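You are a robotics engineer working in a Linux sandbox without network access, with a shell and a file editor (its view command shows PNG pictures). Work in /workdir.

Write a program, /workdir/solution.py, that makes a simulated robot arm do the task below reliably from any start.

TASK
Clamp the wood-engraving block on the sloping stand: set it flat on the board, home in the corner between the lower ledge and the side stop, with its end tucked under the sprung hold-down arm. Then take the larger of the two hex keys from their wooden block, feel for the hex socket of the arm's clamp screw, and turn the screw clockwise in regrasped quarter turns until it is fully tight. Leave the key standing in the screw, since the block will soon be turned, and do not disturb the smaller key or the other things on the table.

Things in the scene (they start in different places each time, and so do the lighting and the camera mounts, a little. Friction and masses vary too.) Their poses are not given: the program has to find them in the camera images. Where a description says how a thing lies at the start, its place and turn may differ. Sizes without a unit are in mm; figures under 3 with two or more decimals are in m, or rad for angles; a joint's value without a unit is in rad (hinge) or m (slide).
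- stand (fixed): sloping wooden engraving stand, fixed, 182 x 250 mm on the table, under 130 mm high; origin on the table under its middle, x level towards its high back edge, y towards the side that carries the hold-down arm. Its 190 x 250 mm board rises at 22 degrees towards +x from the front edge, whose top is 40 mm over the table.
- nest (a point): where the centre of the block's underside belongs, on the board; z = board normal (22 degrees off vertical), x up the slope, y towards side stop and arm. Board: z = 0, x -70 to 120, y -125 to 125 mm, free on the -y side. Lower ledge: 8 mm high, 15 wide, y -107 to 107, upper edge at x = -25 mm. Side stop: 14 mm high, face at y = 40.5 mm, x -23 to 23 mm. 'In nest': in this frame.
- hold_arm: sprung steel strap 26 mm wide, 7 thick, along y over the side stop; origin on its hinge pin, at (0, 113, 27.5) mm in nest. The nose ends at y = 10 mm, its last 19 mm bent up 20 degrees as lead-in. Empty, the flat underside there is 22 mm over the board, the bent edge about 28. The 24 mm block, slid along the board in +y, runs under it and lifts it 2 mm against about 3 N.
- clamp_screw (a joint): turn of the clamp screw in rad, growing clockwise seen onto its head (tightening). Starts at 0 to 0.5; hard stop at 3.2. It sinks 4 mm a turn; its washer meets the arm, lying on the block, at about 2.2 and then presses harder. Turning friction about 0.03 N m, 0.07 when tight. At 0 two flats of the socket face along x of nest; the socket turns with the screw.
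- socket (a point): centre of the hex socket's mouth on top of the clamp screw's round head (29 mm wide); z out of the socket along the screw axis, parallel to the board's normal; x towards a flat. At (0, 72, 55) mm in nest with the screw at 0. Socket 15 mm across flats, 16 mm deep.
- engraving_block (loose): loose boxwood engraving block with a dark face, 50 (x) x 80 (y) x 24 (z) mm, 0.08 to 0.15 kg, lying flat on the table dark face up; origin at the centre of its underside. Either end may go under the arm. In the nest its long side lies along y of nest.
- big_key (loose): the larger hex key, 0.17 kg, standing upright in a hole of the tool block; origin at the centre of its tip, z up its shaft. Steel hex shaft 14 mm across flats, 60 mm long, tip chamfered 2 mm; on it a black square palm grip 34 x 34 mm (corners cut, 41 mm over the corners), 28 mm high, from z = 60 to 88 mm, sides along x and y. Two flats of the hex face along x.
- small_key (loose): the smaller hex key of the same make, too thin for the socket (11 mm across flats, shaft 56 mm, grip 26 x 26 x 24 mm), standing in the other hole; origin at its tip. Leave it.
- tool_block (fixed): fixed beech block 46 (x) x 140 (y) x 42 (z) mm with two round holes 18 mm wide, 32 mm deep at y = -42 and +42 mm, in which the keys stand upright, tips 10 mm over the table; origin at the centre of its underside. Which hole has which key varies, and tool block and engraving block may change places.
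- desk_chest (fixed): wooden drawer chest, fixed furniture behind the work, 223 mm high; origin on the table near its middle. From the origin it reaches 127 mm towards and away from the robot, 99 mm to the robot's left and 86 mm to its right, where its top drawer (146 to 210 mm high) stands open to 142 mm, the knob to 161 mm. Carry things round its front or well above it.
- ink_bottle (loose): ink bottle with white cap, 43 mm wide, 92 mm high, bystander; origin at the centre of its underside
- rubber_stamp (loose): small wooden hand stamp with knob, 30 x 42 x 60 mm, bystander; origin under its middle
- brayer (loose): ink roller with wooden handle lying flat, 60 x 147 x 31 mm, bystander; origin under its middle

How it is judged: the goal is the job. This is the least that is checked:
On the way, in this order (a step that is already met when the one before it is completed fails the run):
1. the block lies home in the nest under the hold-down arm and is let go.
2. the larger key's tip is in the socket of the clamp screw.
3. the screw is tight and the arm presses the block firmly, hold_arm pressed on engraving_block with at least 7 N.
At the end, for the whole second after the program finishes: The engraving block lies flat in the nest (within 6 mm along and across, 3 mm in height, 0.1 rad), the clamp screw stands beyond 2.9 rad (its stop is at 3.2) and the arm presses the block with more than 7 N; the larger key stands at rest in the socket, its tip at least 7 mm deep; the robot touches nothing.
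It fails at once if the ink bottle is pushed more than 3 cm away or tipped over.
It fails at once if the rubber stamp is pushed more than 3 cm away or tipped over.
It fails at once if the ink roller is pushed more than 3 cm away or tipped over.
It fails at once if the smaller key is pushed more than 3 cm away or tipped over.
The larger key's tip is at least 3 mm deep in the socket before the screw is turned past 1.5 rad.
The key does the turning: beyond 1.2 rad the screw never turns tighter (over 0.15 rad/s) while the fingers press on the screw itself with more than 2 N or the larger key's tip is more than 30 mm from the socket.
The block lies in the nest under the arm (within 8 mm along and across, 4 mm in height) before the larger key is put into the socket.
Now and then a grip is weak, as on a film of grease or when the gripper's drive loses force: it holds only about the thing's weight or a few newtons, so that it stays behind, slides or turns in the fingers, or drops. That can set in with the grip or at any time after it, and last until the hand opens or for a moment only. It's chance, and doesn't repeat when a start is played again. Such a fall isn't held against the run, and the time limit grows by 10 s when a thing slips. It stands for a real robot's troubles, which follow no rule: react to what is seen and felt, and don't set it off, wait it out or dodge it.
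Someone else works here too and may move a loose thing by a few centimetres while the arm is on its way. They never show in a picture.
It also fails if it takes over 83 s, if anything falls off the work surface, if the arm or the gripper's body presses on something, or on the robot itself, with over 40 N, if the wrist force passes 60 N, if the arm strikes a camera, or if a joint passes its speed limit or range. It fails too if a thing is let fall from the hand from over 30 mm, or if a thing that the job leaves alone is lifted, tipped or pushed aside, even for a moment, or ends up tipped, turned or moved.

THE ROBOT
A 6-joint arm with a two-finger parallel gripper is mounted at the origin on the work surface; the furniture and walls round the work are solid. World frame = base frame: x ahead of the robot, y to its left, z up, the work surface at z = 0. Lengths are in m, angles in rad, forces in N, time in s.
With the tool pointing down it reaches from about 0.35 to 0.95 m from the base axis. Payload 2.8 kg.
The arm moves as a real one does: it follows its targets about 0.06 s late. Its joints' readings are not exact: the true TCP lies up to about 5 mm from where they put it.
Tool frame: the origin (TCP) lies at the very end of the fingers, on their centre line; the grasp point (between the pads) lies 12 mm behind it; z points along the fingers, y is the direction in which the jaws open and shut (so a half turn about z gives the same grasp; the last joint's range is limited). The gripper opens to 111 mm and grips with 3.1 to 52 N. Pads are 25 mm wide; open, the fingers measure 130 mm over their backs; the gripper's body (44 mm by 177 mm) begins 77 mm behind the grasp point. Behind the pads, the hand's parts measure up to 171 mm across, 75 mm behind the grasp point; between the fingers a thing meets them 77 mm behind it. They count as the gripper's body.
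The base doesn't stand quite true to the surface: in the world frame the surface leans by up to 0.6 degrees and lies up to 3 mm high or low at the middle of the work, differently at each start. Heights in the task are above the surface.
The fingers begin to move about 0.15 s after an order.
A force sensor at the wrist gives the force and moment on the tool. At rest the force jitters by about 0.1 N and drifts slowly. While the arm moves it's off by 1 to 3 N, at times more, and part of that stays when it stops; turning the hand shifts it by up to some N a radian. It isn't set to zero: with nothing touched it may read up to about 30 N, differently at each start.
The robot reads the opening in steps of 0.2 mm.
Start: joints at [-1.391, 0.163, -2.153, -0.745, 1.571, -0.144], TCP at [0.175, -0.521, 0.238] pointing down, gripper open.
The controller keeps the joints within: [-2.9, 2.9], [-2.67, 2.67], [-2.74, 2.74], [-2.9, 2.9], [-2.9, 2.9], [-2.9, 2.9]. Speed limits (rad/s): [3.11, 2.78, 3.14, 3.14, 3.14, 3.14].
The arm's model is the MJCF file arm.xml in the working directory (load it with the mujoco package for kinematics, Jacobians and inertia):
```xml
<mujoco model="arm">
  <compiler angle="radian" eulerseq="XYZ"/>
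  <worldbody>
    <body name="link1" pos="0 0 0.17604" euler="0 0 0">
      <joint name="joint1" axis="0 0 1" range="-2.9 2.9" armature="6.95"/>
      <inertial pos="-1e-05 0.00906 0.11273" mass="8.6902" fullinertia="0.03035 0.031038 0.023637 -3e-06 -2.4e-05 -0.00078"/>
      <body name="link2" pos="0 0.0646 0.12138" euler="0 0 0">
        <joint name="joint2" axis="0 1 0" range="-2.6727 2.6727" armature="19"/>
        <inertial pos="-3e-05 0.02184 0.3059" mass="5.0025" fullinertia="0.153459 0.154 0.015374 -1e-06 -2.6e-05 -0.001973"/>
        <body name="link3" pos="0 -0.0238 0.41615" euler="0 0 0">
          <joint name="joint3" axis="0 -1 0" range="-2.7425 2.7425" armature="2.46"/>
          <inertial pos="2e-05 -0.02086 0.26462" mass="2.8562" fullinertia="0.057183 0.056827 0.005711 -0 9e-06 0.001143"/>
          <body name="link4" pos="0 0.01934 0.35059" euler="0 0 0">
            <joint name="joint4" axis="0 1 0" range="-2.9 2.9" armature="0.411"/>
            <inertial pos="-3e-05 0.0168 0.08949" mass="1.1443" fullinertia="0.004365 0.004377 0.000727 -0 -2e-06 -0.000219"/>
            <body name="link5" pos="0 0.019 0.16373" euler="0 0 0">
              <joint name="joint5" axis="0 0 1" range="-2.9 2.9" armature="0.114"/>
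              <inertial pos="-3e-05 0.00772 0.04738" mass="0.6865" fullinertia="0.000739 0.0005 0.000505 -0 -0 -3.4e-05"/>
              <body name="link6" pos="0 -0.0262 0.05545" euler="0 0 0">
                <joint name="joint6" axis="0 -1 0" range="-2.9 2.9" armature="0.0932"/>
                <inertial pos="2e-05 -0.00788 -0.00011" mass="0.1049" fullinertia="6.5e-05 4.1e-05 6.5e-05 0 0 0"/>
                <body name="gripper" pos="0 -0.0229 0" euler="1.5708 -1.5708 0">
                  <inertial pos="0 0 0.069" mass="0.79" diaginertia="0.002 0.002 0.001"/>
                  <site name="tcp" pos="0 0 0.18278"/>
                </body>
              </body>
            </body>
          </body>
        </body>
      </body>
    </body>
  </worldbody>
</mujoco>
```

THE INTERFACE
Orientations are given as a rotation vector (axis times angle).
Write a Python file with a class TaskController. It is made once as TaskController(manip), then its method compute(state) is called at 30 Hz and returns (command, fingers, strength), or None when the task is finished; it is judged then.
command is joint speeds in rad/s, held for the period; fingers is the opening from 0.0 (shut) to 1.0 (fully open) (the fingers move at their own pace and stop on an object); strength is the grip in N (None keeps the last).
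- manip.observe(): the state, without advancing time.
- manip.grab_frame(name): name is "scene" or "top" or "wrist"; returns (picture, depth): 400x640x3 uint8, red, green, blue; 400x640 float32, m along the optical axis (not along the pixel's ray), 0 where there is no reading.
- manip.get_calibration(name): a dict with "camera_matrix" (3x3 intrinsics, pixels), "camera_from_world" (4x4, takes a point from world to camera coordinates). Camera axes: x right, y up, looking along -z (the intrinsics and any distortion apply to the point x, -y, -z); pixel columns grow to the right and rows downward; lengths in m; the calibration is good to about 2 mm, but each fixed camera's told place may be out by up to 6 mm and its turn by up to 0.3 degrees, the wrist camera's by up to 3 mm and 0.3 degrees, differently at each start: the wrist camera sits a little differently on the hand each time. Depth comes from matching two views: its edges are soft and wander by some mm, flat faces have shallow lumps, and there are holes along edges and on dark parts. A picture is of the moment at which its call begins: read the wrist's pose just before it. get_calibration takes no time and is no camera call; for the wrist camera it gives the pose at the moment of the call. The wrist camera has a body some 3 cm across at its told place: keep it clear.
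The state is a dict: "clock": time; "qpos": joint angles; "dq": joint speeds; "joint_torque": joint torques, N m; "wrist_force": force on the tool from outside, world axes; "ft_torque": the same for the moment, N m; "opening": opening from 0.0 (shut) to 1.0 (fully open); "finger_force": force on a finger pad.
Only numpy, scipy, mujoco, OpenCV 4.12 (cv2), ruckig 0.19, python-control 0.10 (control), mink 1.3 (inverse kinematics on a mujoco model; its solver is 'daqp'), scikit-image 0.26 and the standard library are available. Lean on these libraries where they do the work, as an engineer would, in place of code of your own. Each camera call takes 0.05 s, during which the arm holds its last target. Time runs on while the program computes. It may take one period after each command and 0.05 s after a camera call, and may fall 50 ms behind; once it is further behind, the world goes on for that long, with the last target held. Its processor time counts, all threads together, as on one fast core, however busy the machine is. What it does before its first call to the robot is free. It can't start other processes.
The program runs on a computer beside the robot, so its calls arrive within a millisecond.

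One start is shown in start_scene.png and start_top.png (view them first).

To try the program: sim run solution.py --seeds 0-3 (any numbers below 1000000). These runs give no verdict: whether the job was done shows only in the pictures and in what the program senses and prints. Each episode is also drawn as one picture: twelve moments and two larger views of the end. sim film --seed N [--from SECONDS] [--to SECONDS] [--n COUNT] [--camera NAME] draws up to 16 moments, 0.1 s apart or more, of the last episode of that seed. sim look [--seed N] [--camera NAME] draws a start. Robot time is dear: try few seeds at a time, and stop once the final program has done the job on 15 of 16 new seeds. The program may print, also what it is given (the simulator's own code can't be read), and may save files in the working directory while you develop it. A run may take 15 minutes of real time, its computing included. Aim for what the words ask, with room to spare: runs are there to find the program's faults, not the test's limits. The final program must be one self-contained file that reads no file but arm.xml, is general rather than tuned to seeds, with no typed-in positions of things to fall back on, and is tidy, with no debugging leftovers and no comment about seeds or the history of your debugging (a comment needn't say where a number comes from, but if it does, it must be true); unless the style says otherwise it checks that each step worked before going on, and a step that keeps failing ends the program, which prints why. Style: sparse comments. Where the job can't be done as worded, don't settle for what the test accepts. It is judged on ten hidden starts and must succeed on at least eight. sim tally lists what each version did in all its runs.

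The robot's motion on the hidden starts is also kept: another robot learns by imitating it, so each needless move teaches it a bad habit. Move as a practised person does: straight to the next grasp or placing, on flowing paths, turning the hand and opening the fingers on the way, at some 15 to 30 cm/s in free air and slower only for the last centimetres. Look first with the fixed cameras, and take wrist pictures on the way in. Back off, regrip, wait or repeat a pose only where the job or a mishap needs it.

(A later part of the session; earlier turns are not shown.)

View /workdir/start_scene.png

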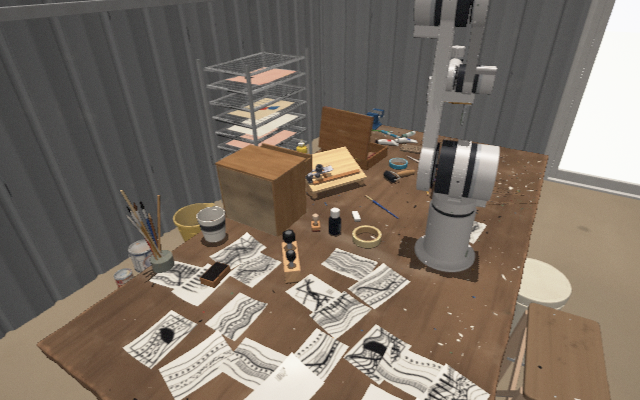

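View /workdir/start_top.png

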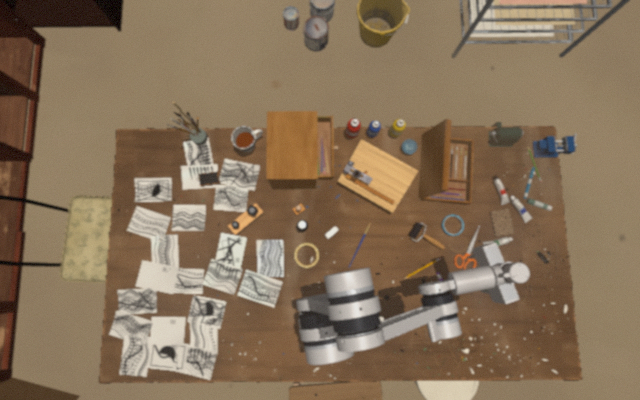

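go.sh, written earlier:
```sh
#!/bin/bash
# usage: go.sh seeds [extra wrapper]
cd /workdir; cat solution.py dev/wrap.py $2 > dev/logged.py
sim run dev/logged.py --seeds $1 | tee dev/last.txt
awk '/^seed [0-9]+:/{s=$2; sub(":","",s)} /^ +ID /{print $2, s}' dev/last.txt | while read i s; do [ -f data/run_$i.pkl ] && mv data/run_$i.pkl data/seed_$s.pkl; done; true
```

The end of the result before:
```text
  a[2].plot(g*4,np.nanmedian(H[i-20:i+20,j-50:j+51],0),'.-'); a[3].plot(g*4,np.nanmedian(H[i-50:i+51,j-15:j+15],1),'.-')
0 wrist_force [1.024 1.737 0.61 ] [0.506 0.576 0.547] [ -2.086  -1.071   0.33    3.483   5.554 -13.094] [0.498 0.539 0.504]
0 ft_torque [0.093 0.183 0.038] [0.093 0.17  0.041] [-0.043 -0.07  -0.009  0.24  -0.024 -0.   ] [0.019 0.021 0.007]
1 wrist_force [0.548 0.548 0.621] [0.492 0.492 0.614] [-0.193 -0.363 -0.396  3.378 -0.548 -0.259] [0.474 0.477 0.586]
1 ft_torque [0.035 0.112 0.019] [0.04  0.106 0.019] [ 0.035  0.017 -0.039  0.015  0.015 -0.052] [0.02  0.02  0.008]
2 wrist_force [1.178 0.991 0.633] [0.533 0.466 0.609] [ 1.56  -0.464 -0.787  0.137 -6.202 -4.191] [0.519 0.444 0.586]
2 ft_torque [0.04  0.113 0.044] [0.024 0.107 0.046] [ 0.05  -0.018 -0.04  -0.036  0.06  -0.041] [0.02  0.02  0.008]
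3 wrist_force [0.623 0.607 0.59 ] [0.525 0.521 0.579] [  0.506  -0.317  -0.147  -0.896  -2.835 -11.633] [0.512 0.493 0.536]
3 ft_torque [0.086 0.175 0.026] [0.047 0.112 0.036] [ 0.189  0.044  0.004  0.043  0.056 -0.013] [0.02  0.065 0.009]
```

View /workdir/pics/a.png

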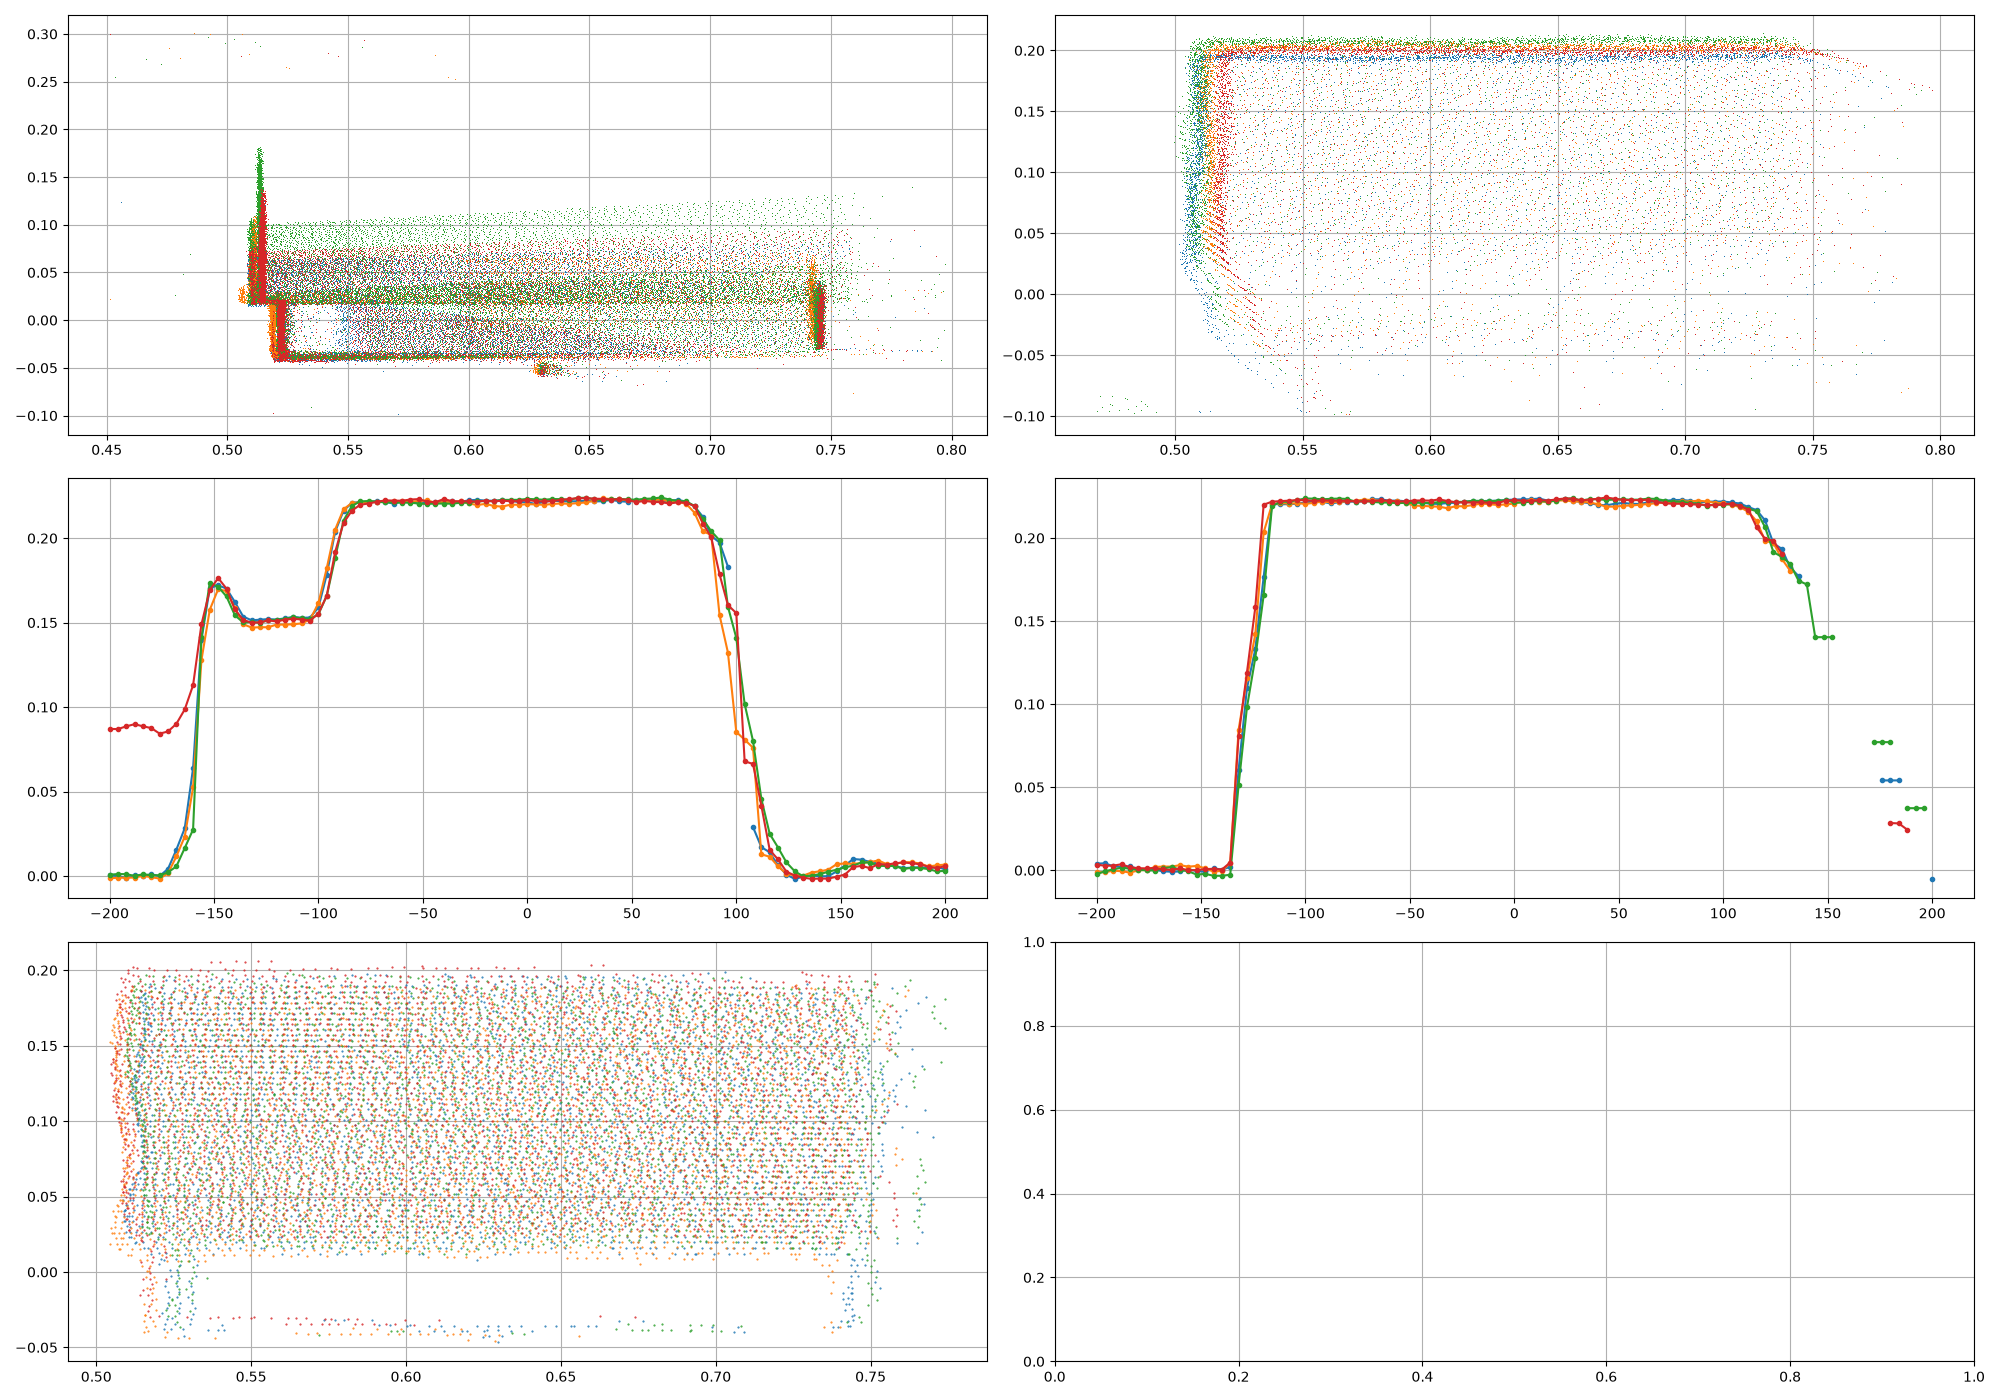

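```bash
cd /workdir; cat > dev/ed.py <<'E'
class Ed:
    def __init__(e,f='/workdir/solution.py'): e.f=f; e.s=open(f).read()
    def rep(e,a,b):
        assert e.s.count(a)==1,(e.s.count(a),a); e.s=e.s.replace(a,b)
    def between(e,a,b,new):
        assert e.s.count(a)==1,(e.s.count(a),a)
        i=e.s.index(a); j=e.s.index(b,i) if b else len(e.s); e.s=e.s[:i]+new+e.s[j:]
    def save(e): open(e.f,'w').write(e.s)
E
PYTHONPATH=dev python - <<'E'
from ed import Ed
e=Ed(); rep,between=e.rep,e.between
rep('''CHEST_LO, CHEST_HI = np.array([-0.127, -0.142, -1.0]), np.array([0.127, 0.099, 0.223])
''','''CHEST_HALF, CHEST_LEFT, CHEST_RIGHT, CHEST_TOP, DRAWER_FRONT = 0.127, 0.099, -0.086, 0.223, -0.142
CHEST_BOXES = np.array([[(-CHEST_HALF, CHEST_RIGHT, -1), (CHEST_HALF, CHEST_LEFT, CHEST_TOP)],
                        [(-0.115, DRAWER_FRONT, -1), (0.115, 0, 0.21)],
                        [(-0.012, -0.161, -1), (0.012, 0, 0.19)]])
''')
between("    def find(self","    def nest(self)",'''    def find(self, name, model, radius, turns, height, top, limit, hidden=False):
        m = match(np.clip(height, -top, 2 * top), self.seen & np.logical_not(hidden), self.CELL, model, radius, turns, 0.5 * top)
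        if m.error > limit:
            raise Stop(f"the {name} is not to be found")
        return WORLD.moved(self.MIDDLE[0] + m.x, self.MIDDLE[1] + m.y, turn=m.turn)

    def chest(self):
        def model(x, y):
            d = rectangle(x, y - (CHEST_LEFT + CHEST_RIGHT) / 2, CHEST_HALF, (CHEST_LEFT - CHEST_RIGHT) / 2)
            return np.clip(0.3 - d / 0.012, 0, 1), d < 0.02

        return self.find("chest", model, 0.15, [0.0], np.clip((self.height - CHEST_TOP) / 0.05 + 1, 0, 1), 1.0, 0.4)

''')
rep('''0.18, np.radians(np.arange(-90, 91, 6)), 0.06, 0.025, self.seen & ~overhung)''','''0.18, np.radians(np.arange(-90, 91, 6)), self.height, 0.06, 0.025, overhung)''')
rep('''12.5)), BLOCK[2], 0.012)''','''12.5)), self.height, BLOCK[2], 0.012)''')
rep('''10)), 0.06, 0.023)''','''10)), self.height, 0.06, 0.023)''')
rep('''def see_held_block''','''def see_drawer(view, chest):
    """The chest, shifted to where its drawer's front shows, if it does."""
    p = view.points(chest, (-0.1, DRAWER_FRONT - 0.02, 0.152), (-0.025, DRAWER_FRONT + 0.02, 0.2), 2)
    p = p[np.linalg.norm(chest.out(p) - view.hand.out([0, 0, -0.08]), axis=1) > 0.11]
    return chest.moved(0, np.percentile(p[:, 1], 25) - DRAWER_FRONT) if len(p) > 100 else chest


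def see_held_block''')
rep('''        p = self.chest.into(points)
        return np.linalg.norm(p - np.clip(p, CHEST_LO, CHEST_HI), axis=-1)
''','''        p = self.chest.into(points)[:, None]
        return np.linalg.norm(p - np.clip(p, CHEST_BOXES[:, 0], CHEST_BOXES[:, 1]), axis=-1).min(1)
''')
rep('''        if self.arm.margin(q) < 0.03:
            return self.arm.margin(q) - 0.1
''','')
rep("return np.min(room - s[:, 3])","return min(np.min(room - s[:, 3]), 0.3 * (self.arm.margin(q) - 0.02))")
rep("[CHEST_LO[0] - 0.085, y, 0])[:2] for y in (CHEST_LO[1] - 0.05, CHEST_HI[1] + 0.06))","[-CHEST_HALF - 0.085, y, 0])[:2] for y in (DRAWER_FRONT - 0.05, CHEST_LEFT + 0.06))")
rep('''        self.nest, self.screw = see_nest(view, self.nest)
        lean =''','''        self.nest, self.screw = see_nest(view, self.nest)
        print("chest", self.chest.p, see_drawer(view, self.chest).p)
        self.chest = see_drawer(view, self.chest)
        lean =''')
rep('''        self.nest, self.screw = see_nest(view, self.nest)
        face,''','''        self.nest, self.screw = see_nest(view, self.nest)
        self.chest = see_drawer(view, self.chest)
        print("chest", self.chest.p, "nest", self.nest.p, self.nest.yaw)
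        face,''')
between("    def insert_key","        self.travel(over(0.06)",'''    def first_turn(self, mouth, lean, flats, near):
        """How the hand should stand to the nest for the key to fit and for a quarter turn to have room."""
        samples = np.radians(np.arange(-165, 136, 15))
        room = np.array([self.clearance(pose(mouth.moved(z=KEY_SHAFT - SOCKET_DEPTH, turn=a), lean), REGRASP_GAP)
                         for a in samples])

        def merit(turn):
            arc = np.linspace(turn - QUARTER, turn + 2 * BACKLASH, 9)
            return min(np.interp(arc, samples, room, -1, -1).min(), 0.02) - 0.002 * abs(turn - near)

        best = max(wrap(-self.screw - flats + SIXTH * np.arange(6)), key=merit)
        print("turn", best, merit(best), (room * 1000).round())
        return best

    def insert_key(self, lean):
        m = self.motion
        mouth = self.nest.moved(0, SOCKET_Y, SOCKET_Z - SCREW_PITCH * self.screw)
        turn, skew = self.first_turn(mouth, lean, self.flats, m.goal[5] - mouth.yaw), 0.0

        def over(z):
            return pose(mouth.moved(z=z, turn=turn - skew), lean)

''')
rep('''        self.flats = flats
        lean, skew = self.adopt(view, key), np.arcsin(guess.R[:, 1] @ key.R[:, 0])
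''','''        lean, skew = self.adopt(view, key), np.arcsin(guess.R[:, 1] @ key.R[:, 0])
        if abs(wrap(flats - self.flats, np.pi)) > 0.1:
            self.flats, turn = flats, self.first_turn(mouth, lean, flats, turn)
''')
rep("BLOCK_GRIP, KEY_GRIP = 30.0, 40.0\n","BLOCK_GRIP, KEY_GRIP = 30.0, 40.0\nREGRASP_GAP = 0.056\n")
between("    def torque(self","            if tight:\n                m.halt()",'''    def torque(self, mouth):
        w = self.wrenches[-1] - self.zero
        sensor = self.arm.hand(self.state["qpos"]).out(FORCE_SENSOR)
        return (w[3:] + np.cross(sensor - mouth.p, w[:3])) @ mouth.R[:, 2]

    def tighten(self, mouth):
        m = self.motion
        for _ in range(6):
            left = SCREW_STOP + BACKLASH - self.screw
            start = m.goal[5]
            if left > QUARTER + 0.15:
                self.twist(QUARTER, 1.3)
            else:
                brisk = max(left - 0.2, 0.0)
                self.twist(brisk, 1.3)
                self.twist(max(QUARTER - brisk, 0.4), 0.35)
            m.amend(np.r_[m.goal[:3] + 0.0005 * mouth.R[:, 2], tilt_to(mouth.R[:, 2]), m.goal[5:]])
            tight = False
            torques = deque([self.torque(mouth)], maxlen=12)
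            while m.remaining > 0.1 and not tight:
                f = self.force @ mouth.R
                v = np.r_[0.0008 * (f[:2] - np.clip(f[:2], -2.5, 2.5)), 0.0003 * (f[2] - 1.0)]
                m.drift[:3] = mouth.R @ v
                yield from self.tick()
                torques.append(self.torque(mouth))
                tight = torques[-1] - np.median(torques) > 0.35
''')
rep("yield from self.release(0.06)","yield from self.release(REGRASP_GAP)")
rep('''print("turned", start - m.goal[5], left, tight)''','''print("turned", start - m.goal[5], left, tight, np.array(torques).round(2))''')
e.save()
E
dev/go.sh 0-3; python dev/plot.py 1 20 34 a
```

View /workdir/pics/a.png

```text
seed 0: ran (61.11 s, 0.21 s of it while the program computed)
  peaks (forces smoothed over 0.04 s; joint_speed as a share of its limit): {'wrist_N': 20.49, 'joint_speed': 0.51}
  printed:
    ID 41633
    chest [0.6423 0.0989 0.    ] [0.6423 0.0989 0.    ]
    chest [0.6423 0.0989 0.    ] nest [ 0.4967 -0.182   0.0695] -0.5393711813508589
    block in nest [0.0004 0.0003 0.024 ] -0.0015607101141053015 0.2965899404186256 screw 0.3596885445998925
    key error 0.24771817
    key yaw to tool block 0.40618009620135886 [-0.0019  0.0031  0.0064  0.0182 -0.0008  0.4062  0.    ]
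    turn 1.7347065577933023 0.019627439722739223 [-103.   26.   26.   24.   25.   29.   36.   44.   36.   29.   24.   23.
       20.   20.   21.   34.   43.   42.   32.   24.   19.]
    socket shift [-0.0001  0.0013  0.0001] -0.020764728786999975
    key fit [-0.0019  0.001  -0.0009 -0.0084  0.0076 -0.0133] 0.8770581778265643
    flats [0.3717 0.5908]
    flats 0.0 0.0
    inserted [ 0.0003 -0.0002 -0.0159] 2.220446049250313e-16
    key fit [-0.     -0.0009 -0.      0.0204  0.0037 -0.0283] 0.8764897074756229
    tip [-0.0002 -0.0006 -0.0158]
    turned 1.5707963267948966 2.964044969981219 False [0.32 0.34 0.34 0.33 0.36 0.34 0.37 0.37 0.37 0.38 0.37 0.35]
    key fit [-0.0068  0.0016 -0.0007 -0.0394 -0.1115  0.179 ] 0.8703296703296703
    screw 1.7696319993467222 tip [ 0.002  -0.0002 -0.016 ]
    turned 1.7703680006532783 1.570368000653278 False [0.36 0.39 0.42 0.25 0.22 0.32 0.28 0.28 0.33 0.22 0.25 0.3 ]
    key fit [-0.0017 -0.0004 -0.0008 -0.004  -0.0102  0.0425] 0.8816503800217155
    screw 3.4979838195241233 tip [ 0.001  -0.0003 -0.0169]
    turned 1.5707963267948966 -0.157983819524123 False [0.25 0.25 0.27 0.24 0.24 0.28 0.31 0.3  0.31 0.3  0.31 0.3 ]
    key fit [-0.0068  0.0025  0.0003 -0.0465 -0.1063  0.0848] 0.8809523809523809
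    screw 4.988155183866139 tip [ 0.0017 -0.0004 -0.0165]
    turned 1.5707963267948966 -1.6481551838661388 False [0.41 0.45 0.45 0.33 0.42 0.45 0.45 0.42 0.31 0.41 0.41 0.24]
    key fit [-0.0001 -0.0009  0.0001  0.0127 -0.0067  0.0219] 0.8794549266247379
    screw 6.534347541665845 tip [ 0.0008 -0.     -0.017 ]
    turned 1.5707963267948966 -3.1943475416658447 False [0.23 0.22 0.24 0.25 0.25 0.24 0.24 0.24 0.26 0.25 0.24 0.25]
    key fit [-0.0068  0.0029 -0.     -0.0395 -0.1061 -0.0704] 0.9004576659038902
    screw 8.177859921600449 tip [ 0.0019 -0.0001 -0.0165]
    turned 1.5707963267948966 -4.837859921600449 False [0.41 0.43 0.37 0.41 0.43 0.29 0.42 0.44 0.43 0.42 0.39 0.43]
    key fit [-0.0002 -0.0015 -0.0002  0.0215  0.0029  0.0102] 0.8547717842323651
    screw 9.734543397937827 tip [ 0.0006  0.0002 -0.0169]
    Stopped: the hand met something
seed 1: ran (28.24 s, 0.16 s of it while the program computed)
  peaks (forces smoothed over 0.04 s; joint_speed as a share of its limit): {'wrist_N': 18.88, 'joint_speed': 0.51}
  printed:
    ID 11864
    chest [0.6373 0.1075 0.    ] [0.6373 0.1015 0.    ]
    chest [0.6373 0.1015 0.    ] nest [ 0.5585 -0.1548  0.0673] -0.11348831404124134
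    block in nest [-0.0002  0.0002  0.024 ] -0.003125072404471574 0.2647280952902426 screw 0.3967454497128603
    key error 0.21537362
    key yaw to tool block -0.3943644649649397 [ 0.0061 -0.0045  0.0023  0.0084  0.0039 -0.3944  0.    ]
    turn -0.3967454497128604 -0.0038773265904339617 [-3. -1.  7. 15. 24. 29. 21. 13.  6.  1. -2. -3. -7. -5.  3. 11. 20. 14.
      5. -2. -7.]
    socket shift [0.0021 0.0006 0.0005] 0.088416979074457
    key fit [-0.0009  0.001  -0.0008 -0.0299  0.008   0.0186] 0.898936170212766
    flats [0.406  0.5808]
    flats 0.0 0.0
    inserted [-0.0005 -0.0001 -0.0159] 0.0
    key fit [ 0.      0.0022 -0.0001 -0.0255  0.0046  0.008 ] 0.8752535496957403
    tip [-0.0006  0.0004 -0.0159]
    turned 1.5707963267948966 2.92833895803352 False [0.12 0.12 0.14 0.15 0.14 0.15 0.14 0.17 0.14 0.14 0.15 0.15]
    key fit [ 0.0009 -0.0052 -0.0001  0.1041  0.0035  0.1226] 0.778856526429342
    screw 1.8658377772606063 tip [ 0.0004 -0.001  -0.0162]
    Stopped: the fingers closed to 56 mm, not 34
seed 2: ran (62.32 s, 0.17 s of it while the program computed)
  peaks (forces smoothed over 0.04 s; joint_speed as a share of its limit): {'wrist_N': 16.69, 'joint_speed': 0.47}; upsets: ['engraving_block was moved 19 mm at 4.1 s']
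  printed:
    ID 3113
    chest [0.6432 0.1005 0.    ] [0.6432 0.1005 0.    ]
    chest [0.6432 0.1005 0.    ] nest [ 0.4675 -0.181   0.0659] -0.511255296331701
    block in nest [ 0.0005 -0.0001  0.024 ] 0.0028725555420185955 0.3006991830995963 screw 0.3985404456448206
    key error 0.26084745
    key yaw to tool block 0.39992075243636327 [-0.0042  0.0014  0.0031  0.0145 -0.0055  0.3999  0.    ]
    turn 0.6486571055517771 0.018892365955225997 [-120.    3.   -1.   -4.   -4.   -0.    7.   17.   27.   37.   45.   43.
       37.   39.   50.   44.   36.   28.   22.   17.   14.]
    socket shift [0.0019 0.0013 0.0003] 0.02338056512740061
    key fit [-0.0016  0.0011 -0.0009 -0.016  -0.0055  0.0732] 0.8915801614763552
    flats [0.4284 0.6781]
    flats 0.0 0.0
    inserted [-0.0003 -0.     -0.016 ] -8.326672684688674e-17
    key fit [-0.0001  0.001   0.     -0.0133  0.0038  0.0747] 0.8936416184971099
    tip [-0.0006 -0.0002 -0.016 ]
    turned 1.5707963267948966 2.9401775861830672 False [0.25 0.25 0.26 0.24 0.25 0.23 0.25 0.24 0.26 0.26 0.28 0.28]
    key fit [-0.0039 -0.005  -0.0002  0.0758 -0.0876  0.2709] 0.8440463645943098
    screw 1.7034239021197743 tip [ 0.0008 -0.0012 -0.016 ]
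    turned 1.8365760978802261 1.636576097880226 False [0.14 0.11 0.15 0.13 0.16 0.12 0.1  0.13 0.14 0.12 0.16 0.13]
    key fit [-0.004  -0.006  -0.0006  0.1019 -0.0474 -0.2197] 0.8812301166489925
    screw 3.7598710527723673 tip [ 0.001  -0.0012 -0.0166]
    turned 1.5707963267948966 -0.419871052772367 False [0.33 0.38 0.37 0.38 0.38 0.34 0.32 0.33 0.34 0.36 0.28 0.35]
    key fit [ 0.0003 -0.0004 -0.0003  0.0043 -0.0014 -0.032 ] 0.8812691914022518
    screw 5.362635621640852 tip [-0.0002 -0.0011 -0.017 ]
    turned 1.5707963267948966 -2.0226356216408514 False [0.29 0.26 0.26 0.15 0.18 0.18 0.23 0.17 0.15 0.17 0.12 0.19]
    key fit [-0.003  -0.0074 -0.0008  0.1097 -0.0479 -0.0349] 0.8834628190899001
    screw 6.971483859820748 tip [ 0.0008 -0.0013 -0.0164]
    turned 1.5707963267948966 -3.6314838598207477 False [0.36 0.39 0.43 0.44 0.43 0.44 0.44 0.43 0.36 0.29 0.31 0.39]
    key fit [ 0.0004 -0.0003 -0.0004 -0.0005  0.0015  0.0136] 0.8813025210084033
    screw 8.528382615807688 tip [-0.0005 -0.0013 -0.017 ]
    turned 1.5707963267948966 -5.188382615807688 False [0.15 0.15 0.17 0.18 0.17 0.18 0.15 0.16 0.17 0.16 0.17 0.17]
    key fit [-0.0007 -0.007  -0.0004  0.108  -0.0105 -0.0925] 0.9005405405405406
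    screw 10.188885608615038 tip [ 0.0006 -0.0015 -0.0166]
seed 3: ran (61.36 s, 0.21 s of it while the program computed)
  peaks (forces smoothed over 0.04 s; joint_speed as a share of its limit): {'wrist_N': 13.58, 'joint_speed': 0.47}; upsets: ['engraving_block was moved 25 mm at 3.5 s']
  printed:
    ID 37738
    chest [0.6374 0.094  0.    ] [0.6374 0.094  0.    ]
    chest [0.6374 0.094  0.    ] nest [ 0.4854 -0.2238  0.065 ] -0.28771193880535206
    block in nest [0.0005 0.0001 0.024 ] -0.01150012002203571 0.2780326189809779 screw 0.4721182852736834
    key error 0.23370884
    key yaw to tool block -0.22958732893803568 [ 0.0031  0.0092 -0.0007  0.0142 -0.0109 -0.2296  0.    ]
    turn 0.5750792659229145 0.01968139118927318 [ 9.  6.  4.  4.  9. 16. 26. 36. 45. 52. 57. 51. 53. 51. 45. 37. 30. 24.
     20. 17. 16.]
    socket shift [0.0014 0.0014 0.0003] 0.08619731785475271
    key fit [-0.001   0.001  -0.0004 -0.0151 -0.0024  0.0309] 0.8930131004366813
    flats [0.3559 0.6676]
    flats 0.0 0.0
    inserted [-0.0003 -0.0007 -0.0158] -1.6653345369377348e-16
    key fit [-0.      0.0011 -0.0001 -0.0167  0.0053  0.0245] 0.8778378378378379
    tip [-0.0005 -0.0009 -0.0158]
    turned 1.5707963267948966 2.8570859301678966 False [0.25 0.21 0.22 0.23 0.22 0.24 0.23 0.24 0.23 0.24 0.22 0.24]
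    key fit [-0.0044 -0.005  -0.0004  0.0707 -0.0872  0.2203] 0.8697435897435898
    screw 1.8387880997966262 tip [ 0.0013 -0.0014 -0.0159]
    turned 1.7012119002033743 1.5012119002033741 False [0.2  0.17 0.2  0.15 0.13 0.14 0.15 0.12 0.13 0.14 0.12 0.14]
    key fit [-0.0044 -0.0057 -0.0009  0.0983 -0.0397 -0.2519] 0.8854489164086687
    screw 3.7898462131484103 tip [ 0.0015 -0.0006 -0.0164]
    turned 1.5707963267948966 -0.44984621314841 False [0.34 0.3  0.3  0.33 0.38 0.38 0.3  0.34 0.33 0.27 0.34 0.26]
    key fit [-0.0008 -0.0014 -0.0003  0.0172 -0.0071 -0.0266] 0.857727737973388
    screw 5.3873852659642125 tip [ 0.0013 -0.0008 -0.0166]
    turned 1.5707963267948966 -2.047385265964212 False [0.11 0.11 0.1  0.09 0.11 0.1  0.11 0.13 0.12 0.1  0.09 0.11]
    key fit [-0.0005 -0.0077 -0.0004  0.114   0.0017 -0.0608] 0.919202518363064
    screw 7.011547669512229 tip [ 0.0017 -0.0005 -0.0163]
    turned 1.5707963267948966 -3.6715476695122287 False [0.21 0.3  0.34 0.28 0.18 0.3  0.19 0.28 0.24 0.26 0.19 0.24]
    key fit [-0.0003 -0.0008 -0.0002  0.0033  0.0004 -0.0193] 0.8770161290322581
    screw 8.601384649027427 tip [ 0.0009 -0.0009 -0.0167]
    turned 1.5707963267948966 -5.261384649027427 False [0.1  0.11 0.1  0.1  0.11 0.1  0.09 0.11 0.11 0.13 0.12 0.11]
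    key fit [-0.0008 -0.0077 -0.0001  0.115  -0.0045 -0.0299] 0.897891231964484
    screw 10.19700919541177 tip [ 0.0017 -0.0005 -0.0162]
seed 0 drawn, picture: /workdir/pics/film_48_0.png
seed 1 drawn, picture: /workdir/pics/film_48_1.png
seed 2 drawn, picture: /workdir/pics/film_48_2.png
seed 3 drawn, picture: /workdir/pics/film_48_3.png
4 run
```

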